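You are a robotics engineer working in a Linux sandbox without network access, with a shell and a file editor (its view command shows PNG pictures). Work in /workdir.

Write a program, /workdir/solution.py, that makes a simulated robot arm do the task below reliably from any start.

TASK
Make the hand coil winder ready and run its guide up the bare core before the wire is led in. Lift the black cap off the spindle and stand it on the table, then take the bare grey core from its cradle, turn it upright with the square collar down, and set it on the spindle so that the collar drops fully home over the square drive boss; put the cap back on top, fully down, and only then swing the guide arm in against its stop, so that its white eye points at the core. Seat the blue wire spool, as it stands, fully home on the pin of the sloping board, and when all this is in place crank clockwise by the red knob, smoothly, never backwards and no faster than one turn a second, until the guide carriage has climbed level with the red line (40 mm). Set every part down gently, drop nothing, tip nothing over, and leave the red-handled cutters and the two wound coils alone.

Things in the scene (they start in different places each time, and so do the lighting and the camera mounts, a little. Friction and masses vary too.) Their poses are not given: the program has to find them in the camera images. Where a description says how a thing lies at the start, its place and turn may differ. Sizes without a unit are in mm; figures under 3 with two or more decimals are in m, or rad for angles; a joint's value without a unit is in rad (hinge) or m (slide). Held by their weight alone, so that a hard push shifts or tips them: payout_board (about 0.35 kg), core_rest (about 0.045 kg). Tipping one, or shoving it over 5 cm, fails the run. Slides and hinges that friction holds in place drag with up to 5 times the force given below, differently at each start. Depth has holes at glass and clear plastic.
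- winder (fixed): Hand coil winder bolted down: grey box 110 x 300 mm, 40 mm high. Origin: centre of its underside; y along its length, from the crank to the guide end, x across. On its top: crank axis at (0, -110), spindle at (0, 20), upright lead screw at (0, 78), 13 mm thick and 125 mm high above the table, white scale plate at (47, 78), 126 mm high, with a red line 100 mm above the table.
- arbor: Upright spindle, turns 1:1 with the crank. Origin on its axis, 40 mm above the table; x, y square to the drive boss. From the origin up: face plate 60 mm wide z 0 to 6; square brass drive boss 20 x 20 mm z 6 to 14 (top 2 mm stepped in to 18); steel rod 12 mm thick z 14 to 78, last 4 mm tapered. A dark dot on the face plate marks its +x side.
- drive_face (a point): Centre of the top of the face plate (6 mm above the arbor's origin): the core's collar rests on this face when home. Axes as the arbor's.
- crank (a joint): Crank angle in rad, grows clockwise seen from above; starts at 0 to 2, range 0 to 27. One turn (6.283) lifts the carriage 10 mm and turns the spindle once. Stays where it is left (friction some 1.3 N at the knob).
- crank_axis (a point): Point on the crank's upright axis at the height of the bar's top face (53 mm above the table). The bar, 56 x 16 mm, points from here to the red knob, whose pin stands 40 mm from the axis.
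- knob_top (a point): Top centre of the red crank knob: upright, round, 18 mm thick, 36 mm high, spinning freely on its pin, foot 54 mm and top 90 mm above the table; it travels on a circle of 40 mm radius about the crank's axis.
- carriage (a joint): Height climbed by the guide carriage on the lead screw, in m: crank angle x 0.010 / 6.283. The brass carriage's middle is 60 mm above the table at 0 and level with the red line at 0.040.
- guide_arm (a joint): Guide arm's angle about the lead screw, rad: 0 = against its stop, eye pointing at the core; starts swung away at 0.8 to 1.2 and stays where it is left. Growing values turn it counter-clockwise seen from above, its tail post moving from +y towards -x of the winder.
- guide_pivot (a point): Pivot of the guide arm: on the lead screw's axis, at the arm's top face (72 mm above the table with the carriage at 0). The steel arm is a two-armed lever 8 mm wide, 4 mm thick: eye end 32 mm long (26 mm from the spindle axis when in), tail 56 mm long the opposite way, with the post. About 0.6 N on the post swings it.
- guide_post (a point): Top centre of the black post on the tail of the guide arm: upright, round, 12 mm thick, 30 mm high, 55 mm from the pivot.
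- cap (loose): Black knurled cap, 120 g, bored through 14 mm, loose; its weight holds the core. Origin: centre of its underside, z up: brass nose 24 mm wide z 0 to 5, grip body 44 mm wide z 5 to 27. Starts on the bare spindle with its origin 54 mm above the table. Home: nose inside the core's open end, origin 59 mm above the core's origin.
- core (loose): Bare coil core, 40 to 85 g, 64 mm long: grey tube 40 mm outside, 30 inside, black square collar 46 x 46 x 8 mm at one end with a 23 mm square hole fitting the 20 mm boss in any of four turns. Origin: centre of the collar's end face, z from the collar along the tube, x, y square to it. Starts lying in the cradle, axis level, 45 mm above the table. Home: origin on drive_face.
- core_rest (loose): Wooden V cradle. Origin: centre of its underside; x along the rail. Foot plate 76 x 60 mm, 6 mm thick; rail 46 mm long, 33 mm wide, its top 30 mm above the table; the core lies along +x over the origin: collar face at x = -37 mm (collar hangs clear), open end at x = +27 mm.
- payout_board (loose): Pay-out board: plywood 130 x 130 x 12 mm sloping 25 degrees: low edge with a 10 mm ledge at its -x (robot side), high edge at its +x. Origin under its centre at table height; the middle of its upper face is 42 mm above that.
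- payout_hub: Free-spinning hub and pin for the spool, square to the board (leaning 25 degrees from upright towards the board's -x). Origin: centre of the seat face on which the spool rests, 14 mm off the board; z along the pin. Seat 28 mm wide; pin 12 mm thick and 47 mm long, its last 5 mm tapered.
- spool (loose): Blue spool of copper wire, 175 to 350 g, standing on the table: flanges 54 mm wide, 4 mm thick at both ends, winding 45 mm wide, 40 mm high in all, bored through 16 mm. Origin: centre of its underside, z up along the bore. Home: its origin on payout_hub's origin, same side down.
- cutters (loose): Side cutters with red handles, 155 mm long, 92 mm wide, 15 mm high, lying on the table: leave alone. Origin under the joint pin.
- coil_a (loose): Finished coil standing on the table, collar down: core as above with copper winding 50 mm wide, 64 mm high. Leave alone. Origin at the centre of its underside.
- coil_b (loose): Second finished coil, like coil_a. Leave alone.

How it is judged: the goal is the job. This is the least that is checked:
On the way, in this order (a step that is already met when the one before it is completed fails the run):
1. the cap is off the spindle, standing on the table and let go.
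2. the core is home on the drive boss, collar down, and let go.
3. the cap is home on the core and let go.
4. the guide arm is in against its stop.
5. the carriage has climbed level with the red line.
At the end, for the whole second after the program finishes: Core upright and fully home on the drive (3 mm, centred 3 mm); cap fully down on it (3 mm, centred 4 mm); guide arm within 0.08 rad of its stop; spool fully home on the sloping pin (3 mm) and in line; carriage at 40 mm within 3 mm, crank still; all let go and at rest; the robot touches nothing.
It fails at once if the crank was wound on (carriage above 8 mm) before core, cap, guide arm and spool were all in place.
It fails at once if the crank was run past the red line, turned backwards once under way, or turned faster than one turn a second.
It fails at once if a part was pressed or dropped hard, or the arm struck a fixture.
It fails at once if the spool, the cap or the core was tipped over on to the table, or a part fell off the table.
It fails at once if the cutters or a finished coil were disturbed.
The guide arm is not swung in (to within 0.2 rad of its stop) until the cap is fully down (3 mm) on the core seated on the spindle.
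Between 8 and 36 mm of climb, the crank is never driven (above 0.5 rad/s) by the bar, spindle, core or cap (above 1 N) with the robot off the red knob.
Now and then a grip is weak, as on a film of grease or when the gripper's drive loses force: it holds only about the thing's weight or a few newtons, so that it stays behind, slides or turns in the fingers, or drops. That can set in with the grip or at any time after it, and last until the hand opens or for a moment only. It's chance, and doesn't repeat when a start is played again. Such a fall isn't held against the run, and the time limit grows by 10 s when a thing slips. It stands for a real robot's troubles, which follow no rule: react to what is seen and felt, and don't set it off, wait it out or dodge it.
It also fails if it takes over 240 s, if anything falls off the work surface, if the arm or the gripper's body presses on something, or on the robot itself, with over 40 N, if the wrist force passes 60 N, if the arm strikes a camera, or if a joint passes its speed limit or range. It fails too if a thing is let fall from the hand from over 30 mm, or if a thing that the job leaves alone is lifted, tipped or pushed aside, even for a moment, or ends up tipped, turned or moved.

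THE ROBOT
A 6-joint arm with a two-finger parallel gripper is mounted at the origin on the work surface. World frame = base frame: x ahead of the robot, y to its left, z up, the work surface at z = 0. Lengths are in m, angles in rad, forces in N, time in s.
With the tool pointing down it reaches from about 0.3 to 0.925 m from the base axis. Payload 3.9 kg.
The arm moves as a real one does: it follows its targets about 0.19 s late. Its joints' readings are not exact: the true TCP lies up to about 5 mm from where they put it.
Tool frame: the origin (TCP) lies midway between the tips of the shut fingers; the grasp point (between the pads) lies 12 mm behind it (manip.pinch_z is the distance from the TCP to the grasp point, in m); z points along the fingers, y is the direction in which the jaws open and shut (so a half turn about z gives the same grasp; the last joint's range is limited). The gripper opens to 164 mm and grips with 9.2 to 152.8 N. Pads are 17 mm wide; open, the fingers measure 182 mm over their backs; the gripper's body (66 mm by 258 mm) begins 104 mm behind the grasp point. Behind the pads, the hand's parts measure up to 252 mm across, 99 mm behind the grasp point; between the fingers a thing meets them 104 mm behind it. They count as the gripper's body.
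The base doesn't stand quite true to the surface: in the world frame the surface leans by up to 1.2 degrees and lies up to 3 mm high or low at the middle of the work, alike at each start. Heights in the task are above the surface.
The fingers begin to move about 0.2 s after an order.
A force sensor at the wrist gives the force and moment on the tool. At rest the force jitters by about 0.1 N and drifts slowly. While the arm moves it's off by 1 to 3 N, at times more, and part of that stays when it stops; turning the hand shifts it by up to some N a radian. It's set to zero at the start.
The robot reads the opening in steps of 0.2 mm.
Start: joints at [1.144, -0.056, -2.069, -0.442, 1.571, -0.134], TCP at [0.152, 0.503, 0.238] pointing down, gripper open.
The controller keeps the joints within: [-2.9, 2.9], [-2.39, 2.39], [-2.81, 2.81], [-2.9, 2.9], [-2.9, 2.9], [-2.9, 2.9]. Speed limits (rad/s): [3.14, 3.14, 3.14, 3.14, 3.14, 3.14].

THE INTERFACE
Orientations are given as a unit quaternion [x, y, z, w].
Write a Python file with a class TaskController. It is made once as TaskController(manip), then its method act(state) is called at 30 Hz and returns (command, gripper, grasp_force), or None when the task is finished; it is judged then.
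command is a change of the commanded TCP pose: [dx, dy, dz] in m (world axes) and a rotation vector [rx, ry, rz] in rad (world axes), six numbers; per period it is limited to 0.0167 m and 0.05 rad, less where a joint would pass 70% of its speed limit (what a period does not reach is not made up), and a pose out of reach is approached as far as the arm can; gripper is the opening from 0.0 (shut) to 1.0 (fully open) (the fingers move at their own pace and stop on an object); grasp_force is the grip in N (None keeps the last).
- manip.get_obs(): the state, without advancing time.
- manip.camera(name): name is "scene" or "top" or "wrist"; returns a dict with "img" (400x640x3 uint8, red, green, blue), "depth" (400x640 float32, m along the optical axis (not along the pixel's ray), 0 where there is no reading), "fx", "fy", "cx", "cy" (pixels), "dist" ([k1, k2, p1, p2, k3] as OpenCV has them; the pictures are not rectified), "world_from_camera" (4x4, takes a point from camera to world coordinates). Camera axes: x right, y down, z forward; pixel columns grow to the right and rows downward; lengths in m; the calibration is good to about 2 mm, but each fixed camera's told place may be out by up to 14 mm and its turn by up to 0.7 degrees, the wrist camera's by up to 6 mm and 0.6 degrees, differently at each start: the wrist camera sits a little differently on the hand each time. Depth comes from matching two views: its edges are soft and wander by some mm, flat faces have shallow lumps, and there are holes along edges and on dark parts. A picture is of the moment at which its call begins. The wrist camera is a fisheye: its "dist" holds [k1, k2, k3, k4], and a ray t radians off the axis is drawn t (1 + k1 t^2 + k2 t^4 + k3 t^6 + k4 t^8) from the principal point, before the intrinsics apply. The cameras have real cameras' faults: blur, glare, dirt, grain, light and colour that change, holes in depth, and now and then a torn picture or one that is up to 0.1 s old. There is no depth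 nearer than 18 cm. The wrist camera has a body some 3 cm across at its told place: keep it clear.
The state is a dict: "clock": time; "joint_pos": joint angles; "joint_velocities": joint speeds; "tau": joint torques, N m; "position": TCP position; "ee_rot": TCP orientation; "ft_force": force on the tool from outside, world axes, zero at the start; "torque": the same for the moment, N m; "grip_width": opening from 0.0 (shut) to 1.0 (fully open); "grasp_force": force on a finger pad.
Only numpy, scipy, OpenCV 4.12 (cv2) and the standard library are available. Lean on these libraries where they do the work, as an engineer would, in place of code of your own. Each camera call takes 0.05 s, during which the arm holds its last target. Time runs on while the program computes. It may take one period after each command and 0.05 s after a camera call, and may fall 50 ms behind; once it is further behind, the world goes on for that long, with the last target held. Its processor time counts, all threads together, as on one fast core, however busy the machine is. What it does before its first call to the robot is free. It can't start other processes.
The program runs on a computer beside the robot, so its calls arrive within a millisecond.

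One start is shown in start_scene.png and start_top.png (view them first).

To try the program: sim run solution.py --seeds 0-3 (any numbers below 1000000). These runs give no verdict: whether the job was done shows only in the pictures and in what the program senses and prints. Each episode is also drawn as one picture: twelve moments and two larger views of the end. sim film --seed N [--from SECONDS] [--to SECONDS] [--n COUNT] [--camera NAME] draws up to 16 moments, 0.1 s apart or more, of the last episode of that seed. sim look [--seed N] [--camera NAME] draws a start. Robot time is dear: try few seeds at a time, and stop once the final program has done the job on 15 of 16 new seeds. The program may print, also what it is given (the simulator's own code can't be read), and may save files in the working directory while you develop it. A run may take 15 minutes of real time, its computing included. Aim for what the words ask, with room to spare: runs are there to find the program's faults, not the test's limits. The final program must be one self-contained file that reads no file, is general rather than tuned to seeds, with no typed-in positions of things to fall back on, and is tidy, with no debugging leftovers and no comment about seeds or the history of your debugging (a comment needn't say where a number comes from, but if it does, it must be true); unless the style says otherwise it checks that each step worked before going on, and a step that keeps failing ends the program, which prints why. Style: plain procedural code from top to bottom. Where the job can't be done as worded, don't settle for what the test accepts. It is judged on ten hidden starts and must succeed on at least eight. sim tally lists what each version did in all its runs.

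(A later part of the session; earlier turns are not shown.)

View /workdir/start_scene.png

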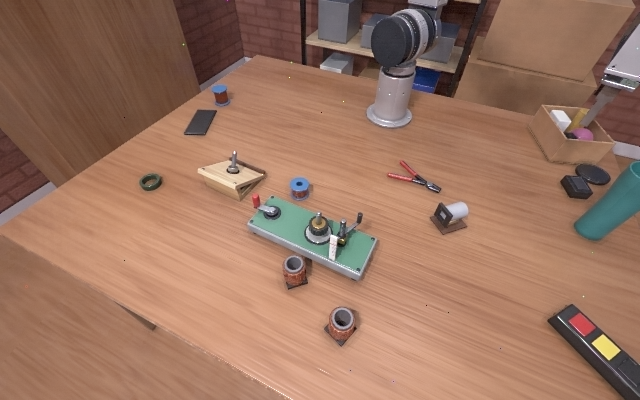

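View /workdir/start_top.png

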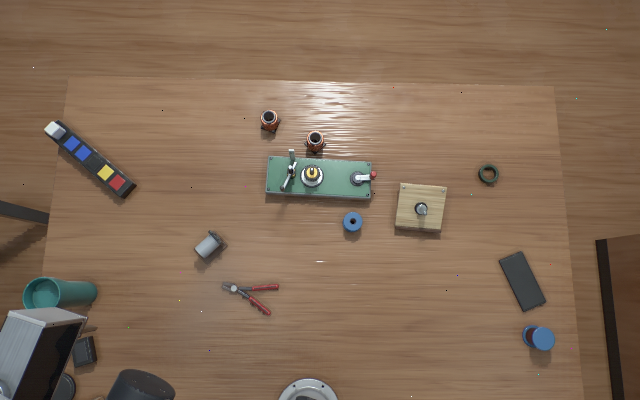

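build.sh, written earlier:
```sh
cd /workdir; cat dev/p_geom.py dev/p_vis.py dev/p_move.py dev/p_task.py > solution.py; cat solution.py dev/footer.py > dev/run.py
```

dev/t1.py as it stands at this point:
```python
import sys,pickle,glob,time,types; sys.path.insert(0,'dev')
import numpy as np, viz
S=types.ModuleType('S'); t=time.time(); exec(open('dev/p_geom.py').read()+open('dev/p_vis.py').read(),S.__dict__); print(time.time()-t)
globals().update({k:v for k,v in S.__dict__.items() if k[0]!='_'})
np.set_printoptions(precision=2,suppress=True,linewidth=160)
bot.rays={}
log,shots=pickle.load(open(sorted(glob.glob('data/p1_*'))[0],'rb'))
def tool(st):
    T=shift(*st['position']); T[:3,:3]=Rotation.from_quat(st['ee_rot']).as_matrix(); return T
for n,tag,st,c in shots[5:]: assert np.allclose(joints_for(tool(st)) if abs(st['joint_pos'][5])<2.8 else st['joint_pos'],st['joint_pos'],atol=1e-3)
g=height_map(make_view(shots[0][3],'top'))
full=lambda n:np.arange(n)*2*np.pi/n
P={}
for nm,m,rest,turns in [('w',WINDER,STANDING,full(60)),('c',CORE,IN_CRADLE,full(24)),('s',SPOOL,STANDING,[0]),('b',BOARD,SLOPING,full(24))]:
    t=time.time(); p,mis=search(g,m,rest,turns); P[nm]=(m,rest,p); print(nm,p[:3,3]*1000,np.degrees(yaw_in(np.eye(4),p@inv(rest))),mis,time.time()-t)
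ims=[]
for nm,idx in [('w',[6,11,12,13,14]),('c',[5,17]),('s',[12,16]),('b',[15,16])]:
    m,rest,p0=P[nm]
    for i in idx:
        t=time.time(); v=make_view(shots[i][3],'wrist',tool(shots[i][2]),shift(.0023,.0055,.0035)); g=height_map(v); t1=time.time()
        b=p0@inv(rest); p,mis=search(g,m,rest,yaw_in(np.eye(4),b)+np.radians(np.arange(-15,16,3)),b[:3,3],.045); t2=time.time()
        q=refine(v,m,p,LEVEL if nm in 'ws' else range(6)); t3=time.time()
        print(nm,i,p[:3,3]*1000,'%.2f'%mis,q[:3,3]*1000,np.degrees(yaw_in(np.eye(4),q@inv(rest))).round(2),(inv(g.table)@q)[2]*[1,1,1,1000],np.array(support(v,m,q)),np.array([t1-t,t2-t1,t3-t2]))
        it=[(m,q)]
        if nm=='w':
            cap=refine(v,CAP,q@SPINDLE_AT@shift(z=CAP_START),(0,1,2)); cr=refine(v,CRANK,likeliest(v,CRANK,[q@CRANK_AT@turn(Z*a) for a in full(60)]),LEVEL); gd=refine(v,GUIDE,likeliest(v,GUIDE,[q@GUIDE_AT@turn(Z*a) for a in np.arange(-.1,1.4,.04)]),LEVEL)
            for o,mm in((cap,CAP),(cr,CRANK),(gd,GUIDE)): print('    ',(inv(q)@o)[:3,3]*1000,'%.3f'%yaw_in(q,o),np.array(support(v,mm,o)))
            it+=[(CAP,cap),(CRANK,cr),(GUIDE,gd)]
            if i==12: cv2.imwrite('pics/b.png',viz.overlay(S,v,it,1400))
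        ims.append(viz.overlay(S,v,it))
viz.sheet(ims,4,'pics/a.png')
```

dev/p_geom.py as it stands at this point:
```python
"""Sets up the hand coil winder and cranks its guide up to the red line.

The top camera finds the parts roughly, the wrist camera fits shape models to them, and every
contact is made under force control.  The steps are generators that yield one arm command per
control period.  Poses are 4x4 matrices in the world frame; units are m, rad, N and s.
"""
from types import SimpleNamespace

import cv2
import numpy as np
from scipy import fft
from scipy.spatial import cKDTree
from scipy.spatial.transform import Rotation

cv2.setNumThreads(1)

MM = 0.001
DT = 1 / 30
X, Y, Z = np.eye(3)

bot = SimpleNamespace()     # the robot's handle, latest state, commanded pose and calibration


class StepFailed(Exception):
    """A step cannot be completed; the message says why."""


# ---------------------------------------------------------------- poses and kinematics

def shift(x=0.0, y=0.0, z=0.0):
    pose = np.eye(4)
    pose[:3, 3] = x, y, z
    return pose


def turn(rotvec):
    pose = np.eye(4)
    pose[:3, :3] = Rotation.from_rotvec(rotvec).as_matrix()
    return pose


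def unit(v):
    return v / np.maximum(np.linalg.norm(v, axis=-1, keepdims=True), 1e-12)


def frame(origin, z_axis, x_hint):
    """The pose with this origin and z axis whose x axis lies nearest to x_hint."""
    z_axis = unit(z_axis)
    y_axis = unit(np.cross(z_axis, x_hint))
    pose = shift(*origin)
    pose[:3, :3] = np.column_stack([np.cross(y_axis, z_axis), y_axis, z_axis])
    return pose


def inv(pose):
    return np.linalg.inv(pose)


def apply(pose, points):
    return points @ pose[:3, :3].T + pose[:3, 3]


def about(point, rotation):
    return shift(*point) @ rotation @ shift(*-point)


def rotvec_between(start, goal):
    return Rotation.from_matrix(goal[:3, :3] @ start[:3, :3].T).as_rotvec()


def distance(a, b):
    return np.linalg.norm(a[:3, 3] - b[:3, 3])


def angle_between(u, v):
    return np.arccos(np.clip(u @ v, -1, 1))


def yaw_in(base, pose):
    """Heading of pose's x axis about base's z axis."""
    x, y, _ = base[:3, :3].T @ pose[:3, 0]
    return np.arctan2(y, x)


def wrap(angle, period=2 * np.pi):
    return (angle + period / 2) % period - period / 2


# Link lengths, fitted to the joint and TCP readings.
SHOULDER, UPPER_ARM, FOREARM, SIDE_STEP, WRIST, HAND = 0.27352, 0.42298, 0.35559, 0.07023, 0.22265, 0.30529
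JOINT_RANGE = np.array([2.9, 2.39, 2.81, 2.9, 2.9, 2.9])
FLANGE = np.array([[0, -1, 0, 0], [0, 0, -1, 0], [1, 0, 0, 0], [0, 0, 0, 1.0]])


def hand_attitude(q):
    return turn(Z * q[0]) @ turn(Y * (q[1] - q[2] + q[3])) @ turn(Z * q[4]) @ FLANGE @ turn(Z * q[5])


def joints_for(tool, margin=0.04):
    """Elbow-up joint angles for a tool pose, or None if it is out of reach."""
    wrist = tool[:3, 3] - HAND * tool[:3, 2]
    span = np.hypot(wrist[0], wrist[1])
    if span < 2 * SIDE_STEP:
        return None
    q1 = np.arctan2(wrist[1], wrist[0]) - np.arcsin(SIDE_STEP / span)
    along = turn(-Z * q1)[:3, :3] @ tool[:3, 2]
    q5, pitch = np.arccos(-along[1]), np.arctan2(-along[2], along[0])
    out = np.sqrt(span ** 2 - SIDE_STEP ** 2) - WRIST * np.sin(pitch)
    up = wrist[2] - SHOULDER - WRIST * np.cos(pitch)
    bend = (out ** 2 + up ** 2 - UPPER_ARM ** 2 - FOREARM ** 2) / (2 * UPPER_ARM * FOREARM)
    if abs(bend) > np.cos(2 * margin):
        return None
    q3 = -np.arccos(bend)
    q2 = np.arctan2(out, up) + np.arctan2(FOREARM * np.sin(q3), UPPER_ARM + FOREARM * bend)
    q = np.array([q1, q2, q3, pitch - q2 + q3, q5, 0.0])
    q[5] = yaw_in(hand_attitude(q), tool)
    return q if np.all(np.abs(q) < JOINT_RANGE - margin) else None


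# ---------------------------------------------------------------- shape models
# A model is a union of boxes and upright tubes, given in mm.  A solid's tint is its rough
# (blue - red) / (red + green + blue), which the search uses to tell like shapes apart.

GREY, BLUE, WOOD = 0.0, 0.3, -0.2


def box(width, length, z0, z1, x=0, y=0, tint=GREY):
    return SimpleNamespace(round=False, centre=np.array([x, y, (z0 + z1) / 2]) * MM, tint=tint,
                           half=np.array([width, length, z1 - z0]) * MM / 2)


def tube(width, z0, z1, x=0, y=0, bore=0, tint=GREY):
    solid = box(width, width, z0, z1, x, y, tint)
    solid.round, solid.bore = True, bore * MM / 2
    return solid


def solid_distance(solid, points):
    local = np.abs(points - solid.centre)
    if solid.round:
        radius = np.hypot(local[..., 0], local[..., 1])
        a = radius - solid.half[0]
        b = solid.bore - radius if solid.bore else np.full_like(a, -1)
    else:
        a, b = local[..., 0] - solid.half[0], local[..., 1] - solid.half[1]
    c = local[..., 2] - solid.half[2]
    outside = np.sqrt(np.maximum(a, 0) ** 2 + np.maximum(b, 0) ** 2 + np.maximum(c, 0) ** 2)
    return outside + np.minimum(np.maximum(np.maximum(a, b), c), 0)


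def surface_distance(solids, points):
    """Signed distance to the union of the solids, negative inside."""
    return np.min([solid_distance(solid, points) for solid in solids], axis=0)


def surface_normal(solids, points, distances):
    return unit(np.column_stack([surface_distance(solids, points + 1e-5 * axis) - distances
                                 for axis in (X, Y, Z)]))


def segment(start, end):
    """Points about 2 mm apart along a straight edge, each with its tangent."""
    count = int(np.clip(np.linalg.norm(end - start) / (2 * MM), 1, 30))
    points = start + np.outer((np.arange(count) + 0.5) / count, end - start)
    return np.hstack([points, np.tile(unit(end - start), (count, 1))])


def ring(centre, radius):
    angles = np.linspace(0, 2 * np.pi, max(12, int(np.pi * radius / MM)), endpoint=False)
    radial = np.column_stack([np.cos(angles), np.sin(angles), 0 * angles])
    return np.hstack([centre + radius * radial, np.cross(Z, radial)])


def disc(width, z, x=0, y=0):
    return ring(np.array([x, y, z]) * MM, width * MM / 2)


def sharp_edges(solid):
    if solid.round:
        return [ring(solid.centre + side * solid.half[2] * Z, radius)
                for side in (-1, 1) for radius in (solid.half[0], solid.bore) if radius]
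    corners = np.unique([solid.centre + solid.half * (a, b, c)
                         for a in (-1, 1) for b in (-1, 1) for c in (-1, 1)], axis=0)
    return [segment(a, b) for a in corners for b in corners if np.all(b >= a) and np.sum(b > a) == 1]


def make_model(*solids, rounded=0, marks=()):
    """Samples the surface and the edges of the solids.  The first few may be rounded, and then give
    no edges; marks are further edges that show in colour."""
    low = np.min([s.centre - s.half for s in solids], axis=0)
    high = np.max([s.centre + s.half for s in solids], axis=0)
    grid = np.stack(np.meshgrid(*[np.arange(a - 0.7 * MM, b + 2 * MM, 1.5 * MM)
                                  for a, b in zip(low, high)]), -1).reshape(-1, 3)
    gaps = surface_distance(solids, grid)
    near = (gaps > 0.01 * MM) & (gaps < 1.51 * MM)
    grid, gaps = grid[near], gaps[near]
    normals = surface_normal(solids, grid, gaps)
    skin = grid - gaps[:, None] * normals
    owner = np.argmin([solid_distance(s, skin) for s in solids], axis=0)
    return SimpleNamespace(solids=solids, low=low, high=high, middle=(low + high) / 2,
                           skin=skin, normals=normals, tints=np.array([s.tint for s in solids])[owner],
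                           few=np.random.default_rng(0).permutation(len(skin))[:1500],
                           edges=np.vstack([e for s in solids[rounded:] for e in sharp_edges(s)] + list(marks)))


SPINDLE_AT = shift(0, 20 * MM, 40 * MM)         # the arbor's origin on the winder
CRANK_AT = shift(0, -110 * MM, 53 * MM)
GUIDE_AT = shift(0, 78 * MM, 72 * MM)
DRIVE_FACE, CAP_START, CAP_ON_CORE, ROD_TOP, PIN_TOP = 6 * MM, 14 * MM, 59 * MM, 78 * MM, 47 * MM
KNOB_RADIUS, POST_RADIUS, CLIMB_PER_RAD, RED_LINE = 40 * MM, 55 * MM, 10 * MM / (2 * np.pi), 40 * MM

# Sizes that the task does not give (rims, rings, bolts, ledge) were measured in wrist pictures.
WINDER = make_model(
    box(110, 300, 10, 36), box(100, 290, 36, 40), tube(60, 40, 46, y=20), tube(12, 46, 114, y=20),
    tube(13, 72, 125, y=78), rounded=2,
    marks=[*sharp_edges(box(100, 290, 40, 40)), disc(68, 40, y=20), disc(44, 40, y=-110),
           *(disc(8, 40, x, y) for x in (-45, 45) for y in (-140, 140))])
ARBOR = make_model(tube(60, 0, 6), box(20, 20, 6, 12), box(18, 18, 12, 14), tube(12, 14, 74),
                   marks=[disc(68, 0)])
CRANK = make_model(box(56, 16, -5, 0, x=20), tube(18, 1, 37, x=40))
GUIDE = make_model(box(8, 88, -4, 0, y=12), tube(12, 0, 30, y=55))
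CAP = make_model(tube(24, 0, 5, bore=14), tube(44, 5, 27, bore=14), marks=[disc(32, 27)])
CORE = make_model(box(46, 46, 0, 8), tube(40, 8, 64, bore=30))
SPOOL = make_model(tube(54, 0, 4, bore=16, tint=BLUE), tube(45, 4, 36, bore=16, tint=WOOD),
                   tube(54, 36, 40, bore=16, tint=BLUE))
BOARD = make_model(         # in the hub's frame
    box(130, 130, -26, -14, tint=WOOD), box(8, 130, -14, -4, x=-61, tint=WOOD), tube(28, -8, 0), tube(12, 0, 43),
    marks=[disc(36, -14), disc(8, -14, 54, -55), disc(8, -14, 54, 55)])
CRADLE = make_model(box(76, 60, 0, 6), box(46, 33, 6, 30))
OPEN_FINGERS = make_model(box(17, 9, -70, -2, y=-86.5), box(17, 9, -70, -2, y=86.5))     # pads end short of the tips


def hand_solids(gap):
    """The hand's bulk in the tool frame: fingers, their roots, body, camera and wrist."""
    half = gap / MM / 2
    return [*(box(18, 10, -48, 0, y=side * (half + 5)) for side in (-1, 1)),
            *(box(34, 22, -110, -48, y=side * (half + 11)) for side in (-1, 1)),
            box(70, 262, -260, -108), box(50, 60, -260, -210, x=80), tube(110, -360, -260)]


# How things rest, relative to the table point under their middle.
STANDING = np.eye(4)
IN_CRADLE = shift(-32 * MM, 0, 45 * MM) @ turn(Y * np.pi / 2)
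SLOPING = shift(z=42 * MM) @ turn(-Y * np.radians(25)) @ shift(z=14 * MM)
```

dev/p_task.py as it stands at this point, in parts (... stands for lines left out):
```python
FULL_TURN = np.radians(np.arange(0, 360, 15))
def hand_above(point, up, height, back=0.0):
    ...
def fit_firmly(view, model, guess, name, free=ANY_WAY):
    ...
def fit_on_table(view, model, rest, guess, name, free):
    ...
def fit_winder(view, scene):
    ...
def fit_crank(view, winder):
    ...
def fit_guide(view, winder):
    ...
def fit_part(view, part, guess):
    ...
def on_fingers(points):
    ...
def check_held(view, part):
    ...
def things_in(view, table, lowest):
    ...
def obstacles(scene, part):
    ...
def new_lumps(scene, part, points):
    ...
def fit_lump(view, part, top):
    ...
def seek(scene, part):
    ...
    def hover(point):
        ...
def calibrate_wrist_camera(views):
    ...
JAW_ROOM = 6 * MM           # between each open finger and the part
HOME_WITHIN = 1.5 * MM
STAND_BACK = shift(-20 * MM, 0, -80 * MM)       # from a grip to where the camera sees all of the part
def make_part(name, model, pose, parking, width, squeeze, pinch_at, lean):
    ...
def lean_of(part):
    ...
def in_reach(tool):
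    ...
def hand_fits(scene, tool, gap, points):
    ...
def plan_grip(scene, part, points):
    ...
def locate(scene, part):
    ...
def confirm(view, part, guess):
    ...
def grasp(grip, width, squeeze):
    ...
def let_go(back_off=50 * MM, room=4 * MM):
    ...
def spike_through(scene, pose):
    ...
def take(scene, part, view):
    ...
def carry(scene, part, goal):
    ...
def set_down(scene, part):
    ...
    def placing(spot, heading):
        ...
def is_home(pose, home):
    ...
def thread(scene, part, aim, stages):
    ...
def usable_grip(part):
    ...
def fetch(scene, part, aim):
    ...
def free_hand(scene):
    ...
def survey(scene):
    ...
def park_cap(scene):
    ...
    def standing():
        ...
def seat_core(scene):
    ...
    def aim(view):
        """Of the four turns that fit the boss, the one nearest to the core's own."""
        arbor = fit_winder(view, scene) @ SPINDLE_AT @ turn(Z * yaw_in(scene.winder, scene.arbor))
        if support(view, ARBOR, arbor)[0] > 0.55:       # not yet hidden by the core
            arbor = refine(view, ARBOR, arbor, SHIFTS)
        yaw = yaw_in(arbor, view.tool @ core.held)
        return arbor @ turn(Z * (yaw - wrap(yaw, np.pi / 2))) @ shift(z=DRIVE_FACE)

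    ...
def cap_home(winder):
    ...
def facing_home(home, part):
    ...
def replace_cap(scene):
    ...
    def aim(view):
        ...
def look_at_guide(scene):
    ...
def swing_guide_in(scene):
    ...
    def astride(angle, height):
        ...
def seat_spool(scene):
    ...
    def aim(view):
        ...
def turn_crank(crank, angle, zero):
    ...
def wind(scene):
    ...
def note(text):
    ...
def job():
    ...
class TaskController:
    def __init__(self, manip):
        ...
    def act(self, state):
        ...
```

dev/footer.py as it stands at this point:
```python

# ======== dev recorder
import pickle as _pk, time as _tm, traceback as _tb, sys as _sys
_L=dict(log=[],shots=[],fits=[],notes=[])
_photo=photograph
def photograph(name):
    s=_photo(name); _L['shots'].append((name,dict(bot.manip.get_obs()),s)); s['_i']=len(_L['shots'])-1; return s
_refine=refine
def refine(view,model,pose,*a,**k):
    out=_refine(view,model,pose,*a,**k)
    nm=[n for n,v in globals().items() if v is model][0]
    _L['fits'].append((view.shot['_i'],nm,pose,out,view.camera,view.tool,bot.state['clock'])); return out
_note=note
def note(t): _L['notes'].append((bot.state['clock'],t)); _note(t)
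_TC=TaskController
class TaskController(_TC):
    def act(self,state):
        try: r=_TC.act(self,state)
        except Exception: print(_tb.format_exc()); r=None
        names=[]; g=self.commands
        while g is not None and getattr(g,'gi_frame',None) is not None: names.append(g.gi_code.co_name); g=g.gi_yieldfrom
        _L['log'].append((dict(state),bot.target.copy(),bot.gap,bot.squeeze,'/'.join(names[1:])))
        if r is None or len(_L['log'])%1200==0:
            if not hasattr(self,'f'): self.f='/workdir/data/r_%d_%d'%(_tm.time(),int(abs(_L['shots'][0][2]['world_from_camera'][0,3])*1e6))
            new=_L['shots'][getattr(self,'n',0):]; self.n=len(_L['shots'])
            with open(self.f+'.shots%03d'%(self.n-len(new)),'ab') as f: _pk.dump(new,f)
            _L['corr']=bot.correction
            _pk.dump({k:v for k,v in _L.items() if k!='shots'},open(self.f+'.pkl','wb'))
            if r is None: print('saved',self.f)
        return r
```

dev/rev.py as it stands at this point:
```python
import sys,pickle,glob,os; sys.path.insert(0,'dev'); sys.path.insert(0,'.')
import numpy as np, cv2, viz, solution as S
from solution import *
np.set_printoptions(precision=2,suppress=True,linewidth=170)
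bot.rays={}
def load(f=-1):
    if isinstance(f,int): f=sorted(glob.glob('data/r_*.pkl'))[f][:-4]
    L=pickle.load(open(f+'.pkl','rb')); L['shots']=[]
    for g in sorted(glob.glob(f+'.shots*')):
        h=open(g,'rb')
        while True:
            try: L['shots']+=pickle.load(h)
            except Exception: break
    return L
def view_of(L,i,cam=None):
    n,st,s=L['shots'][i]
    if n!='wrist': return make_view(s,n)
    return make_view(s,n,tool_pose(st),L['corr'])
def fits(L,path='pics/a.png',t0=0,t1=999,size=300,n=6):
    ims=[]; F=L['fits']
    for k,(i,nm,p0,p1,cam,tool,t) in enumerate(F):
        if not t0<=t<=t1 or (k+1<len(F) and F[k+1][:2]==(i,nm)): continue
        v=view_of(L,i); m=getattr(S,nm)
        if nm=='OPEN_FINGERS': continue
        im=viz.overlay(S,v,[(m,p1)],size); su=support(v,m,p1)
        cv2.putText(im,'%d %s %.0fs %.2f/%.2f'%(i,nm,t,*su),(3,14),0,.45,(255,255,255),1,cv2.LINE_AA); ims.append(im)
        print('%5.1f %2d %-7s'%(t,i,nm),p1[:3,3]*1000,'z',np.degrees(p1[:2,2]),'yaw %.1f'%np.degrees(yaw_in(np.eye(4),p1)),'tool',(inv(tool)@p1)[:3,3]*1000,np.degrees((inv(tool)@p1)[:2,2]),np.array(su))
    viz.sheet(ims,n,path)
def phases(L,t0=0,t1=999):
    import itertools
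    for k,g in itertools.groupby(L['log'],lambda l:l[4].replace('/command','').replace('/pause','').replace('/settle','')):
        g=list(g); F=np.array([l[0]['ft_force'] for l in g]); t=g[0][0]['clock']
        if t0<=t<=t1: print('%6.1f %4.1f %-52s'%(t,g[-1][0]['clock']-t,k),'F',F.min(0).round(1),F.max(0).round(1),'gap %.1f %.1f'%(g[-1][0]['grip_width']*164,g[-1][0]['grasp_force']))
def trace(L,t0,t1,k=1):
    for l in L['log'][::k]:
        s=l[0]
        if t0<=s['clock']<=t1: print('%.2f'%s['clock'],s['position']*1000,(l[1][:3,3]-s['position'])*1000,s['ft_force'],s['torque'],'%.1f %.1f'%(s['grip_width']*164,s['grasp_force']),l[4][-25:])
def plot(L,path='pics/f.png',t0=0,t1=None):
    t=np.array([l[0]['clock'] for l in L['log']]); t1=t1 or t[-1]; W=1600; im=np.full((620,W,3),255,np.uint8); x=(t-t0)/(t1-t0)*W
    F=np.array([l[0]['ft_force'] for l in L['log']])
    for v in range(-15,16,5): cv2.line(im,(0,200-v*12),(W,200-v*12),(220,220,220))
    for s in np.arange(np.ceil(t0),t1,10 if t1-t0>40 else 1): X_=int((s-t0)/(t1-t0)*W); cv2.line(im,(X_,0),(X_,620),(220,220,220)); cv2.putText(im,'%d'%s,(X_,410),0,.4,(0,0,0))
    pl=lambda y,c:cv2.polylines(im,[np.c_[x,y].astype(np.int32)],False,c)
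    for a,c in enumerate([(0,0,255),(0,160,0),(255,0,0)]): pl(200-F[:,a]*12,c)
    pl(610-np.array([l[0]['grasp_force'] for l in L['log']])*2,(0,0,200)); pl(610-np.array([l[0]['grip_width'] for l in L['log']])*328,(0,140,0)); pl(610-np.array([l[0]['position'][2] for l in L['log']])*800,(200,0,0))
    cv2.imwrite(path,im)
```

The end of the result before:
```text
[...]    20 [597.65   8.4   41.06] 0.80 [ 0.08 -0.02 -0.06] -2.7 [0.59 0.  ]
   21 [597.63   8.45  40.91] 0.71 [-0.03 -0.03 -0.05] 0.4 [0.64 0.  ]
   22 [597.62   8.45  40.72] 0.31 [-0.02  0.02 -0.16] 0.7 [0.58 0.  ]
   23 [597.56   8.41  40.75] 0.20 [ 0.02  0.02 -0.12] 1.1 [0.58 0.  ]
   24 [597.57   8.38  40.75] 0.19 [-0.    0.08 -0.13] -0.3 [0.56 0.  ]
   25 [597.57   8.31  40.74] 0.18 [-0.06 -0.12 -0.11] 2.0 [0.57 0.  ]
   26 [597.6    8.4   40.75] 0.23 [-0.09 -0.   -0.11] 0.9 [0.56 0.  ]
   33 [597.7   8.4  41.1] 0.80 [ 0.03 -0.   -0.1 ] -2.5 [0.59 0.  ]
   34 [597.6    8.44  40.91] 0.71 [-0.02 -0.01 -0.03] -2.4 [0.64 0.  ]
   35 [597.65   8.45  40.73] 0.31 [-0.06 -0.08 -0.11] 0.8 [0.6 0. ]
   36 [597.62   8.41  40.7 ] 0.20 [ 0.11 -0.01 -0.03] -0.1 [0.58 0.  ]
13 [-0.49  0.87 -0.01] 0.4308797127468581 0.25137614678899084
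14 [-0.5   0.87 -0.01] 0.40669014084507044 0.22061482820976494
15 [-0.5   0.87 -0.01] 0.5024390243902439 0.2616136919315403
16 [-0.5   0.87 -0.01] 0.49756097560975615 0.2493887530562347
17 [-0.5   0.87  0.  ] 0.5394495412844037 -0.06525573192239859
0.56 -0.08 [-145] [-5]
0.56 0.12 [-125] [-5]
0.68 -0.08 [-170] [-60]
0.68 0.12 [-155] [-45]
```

```bash
cd /workdir; cat > dev/sub.py <<'EOF'
def sub(f,*pairs):
    s=open(f).read()
    for a,b in pairs:
        assert s.count(a)==1,(f,a,s.count(a))
        s=s.replace(a,b)
    open(f,'w').write(s)
EOF
python3 - <<'EOF'
exec(open('dev/sub.py').read())
sub('dev/p_geom.py',('''ARBOR = make_model(tube(60, 0, 6), box(20, 20, 6, 12), box(18, 18, 12, 14), tube(12, 14, 74),
                   marks=[disc(68, 0)])
''',''))
sub('dev/p_task.py',('''        if support(view, ARBOR, arbor)[0] > 0.55:       # not yet hidden by the core
            arbor = refine(view, ARBOR, arbor, SHIFTS)
''',''))
sub('dev/footer.py',("    s=_photo(name); ","    _raw.clear(); t=_tm.time(); s=_photo(name); _L.setdefault('wall',[]).append((bot.state['clock'],t,_tm.time()-t)); s['raw']=[(r['img'],(r['depth']*1e4).astype(np.uint16)) for r in _raw]; "),
("_photo=photograph","""_photo=photograph; _raw=[]
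class _M:
    def __init__(s,m): s.m=m; s.get_obs=m.get_obs; s.pinch_z=m.pinch_z
    def camera(s,n): r=s.m.camera(n); _raw.append(r); return r"""),
("    def act(self,state):","    def __init__(self,m): _TC.__init__(self,_M(m))\n    def act(self,state):"),("%1200","%600"))
sub('dev/rev.py',("        v=view_of(L,i); m=getattr(S,nm)","        if not hasattr(S,nm): continue\n        v=view_of(L,i); m=getattr(S,nm)"))
EOF
sh dev/build.sh; time sim run dev/run.py --seeds 4-5
```

```text
seed 4: ran (152.82 s, 6.3 s of it while the program computed)
  peaks (forces smoothed over 0.04 s; joint_speed as a share of its limit): {'wrist_N': 13.68, 'joint_speed': 0.35}
  printed:
       9.6 s  survey: done
      28.3 s  park_cap: done
      55.7 s  seat_core: done
      79.0 s  replace_cap: done
      92.4 s  guide arm at 0.000 rad
      92.4 s  swing_guide_in: done
     121.9 s  seat_spool: done
     151.0 s  carriage at 40.2 mm
     151.0 s  wind: done
    saved /workdir/data/r_1799221351_361046
seed 5: ran (186.49 s, 6.74 s of it while the program computed)
  peaks (forces smoothed over 0.04 s; joint_speed as a share of its limit): {'wrist_N': 7.38, 'joint_speed': 0.34}
  printed:
       8.8 s  survey: done
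      27.4 s  park_cap: done
      55.9 s  seat_core: done
      78.8 s  replace_cap: done
      91.5 s  guide arm at 0.007 rad
      91.5 s  swing_guide_in: done
     105.0 s  seat_spool: the pose at [ 0.405 -0.212  0.127] is out of reach
     125.0 s  seat_spool: the pose at [ 0.405 -0.212  0.127] is out of reach
     145.1 s  seat_spool: the pose at [ 0.405 -0.212  0.127] is out of reach
     165.1 s  seat_spool: the pose at [ 0.405 -0.212  0.127] is out of reach
     185.1 s  seat_spool: the pose at [ 0.405 -0.212  0.127] is out of reach
     185.1 s  giving up: seat_spool keeps failing
    saved /workdir/data/r_1799221353_350721
seed 4 drawn, picture: /workdir/pics/film_6_4.png
seed 5 drawn, picture: /workdir/pics/film_6_5.png
2 run

real	14m46.242s
user	0m0.041s
sys	0m0.045s
```

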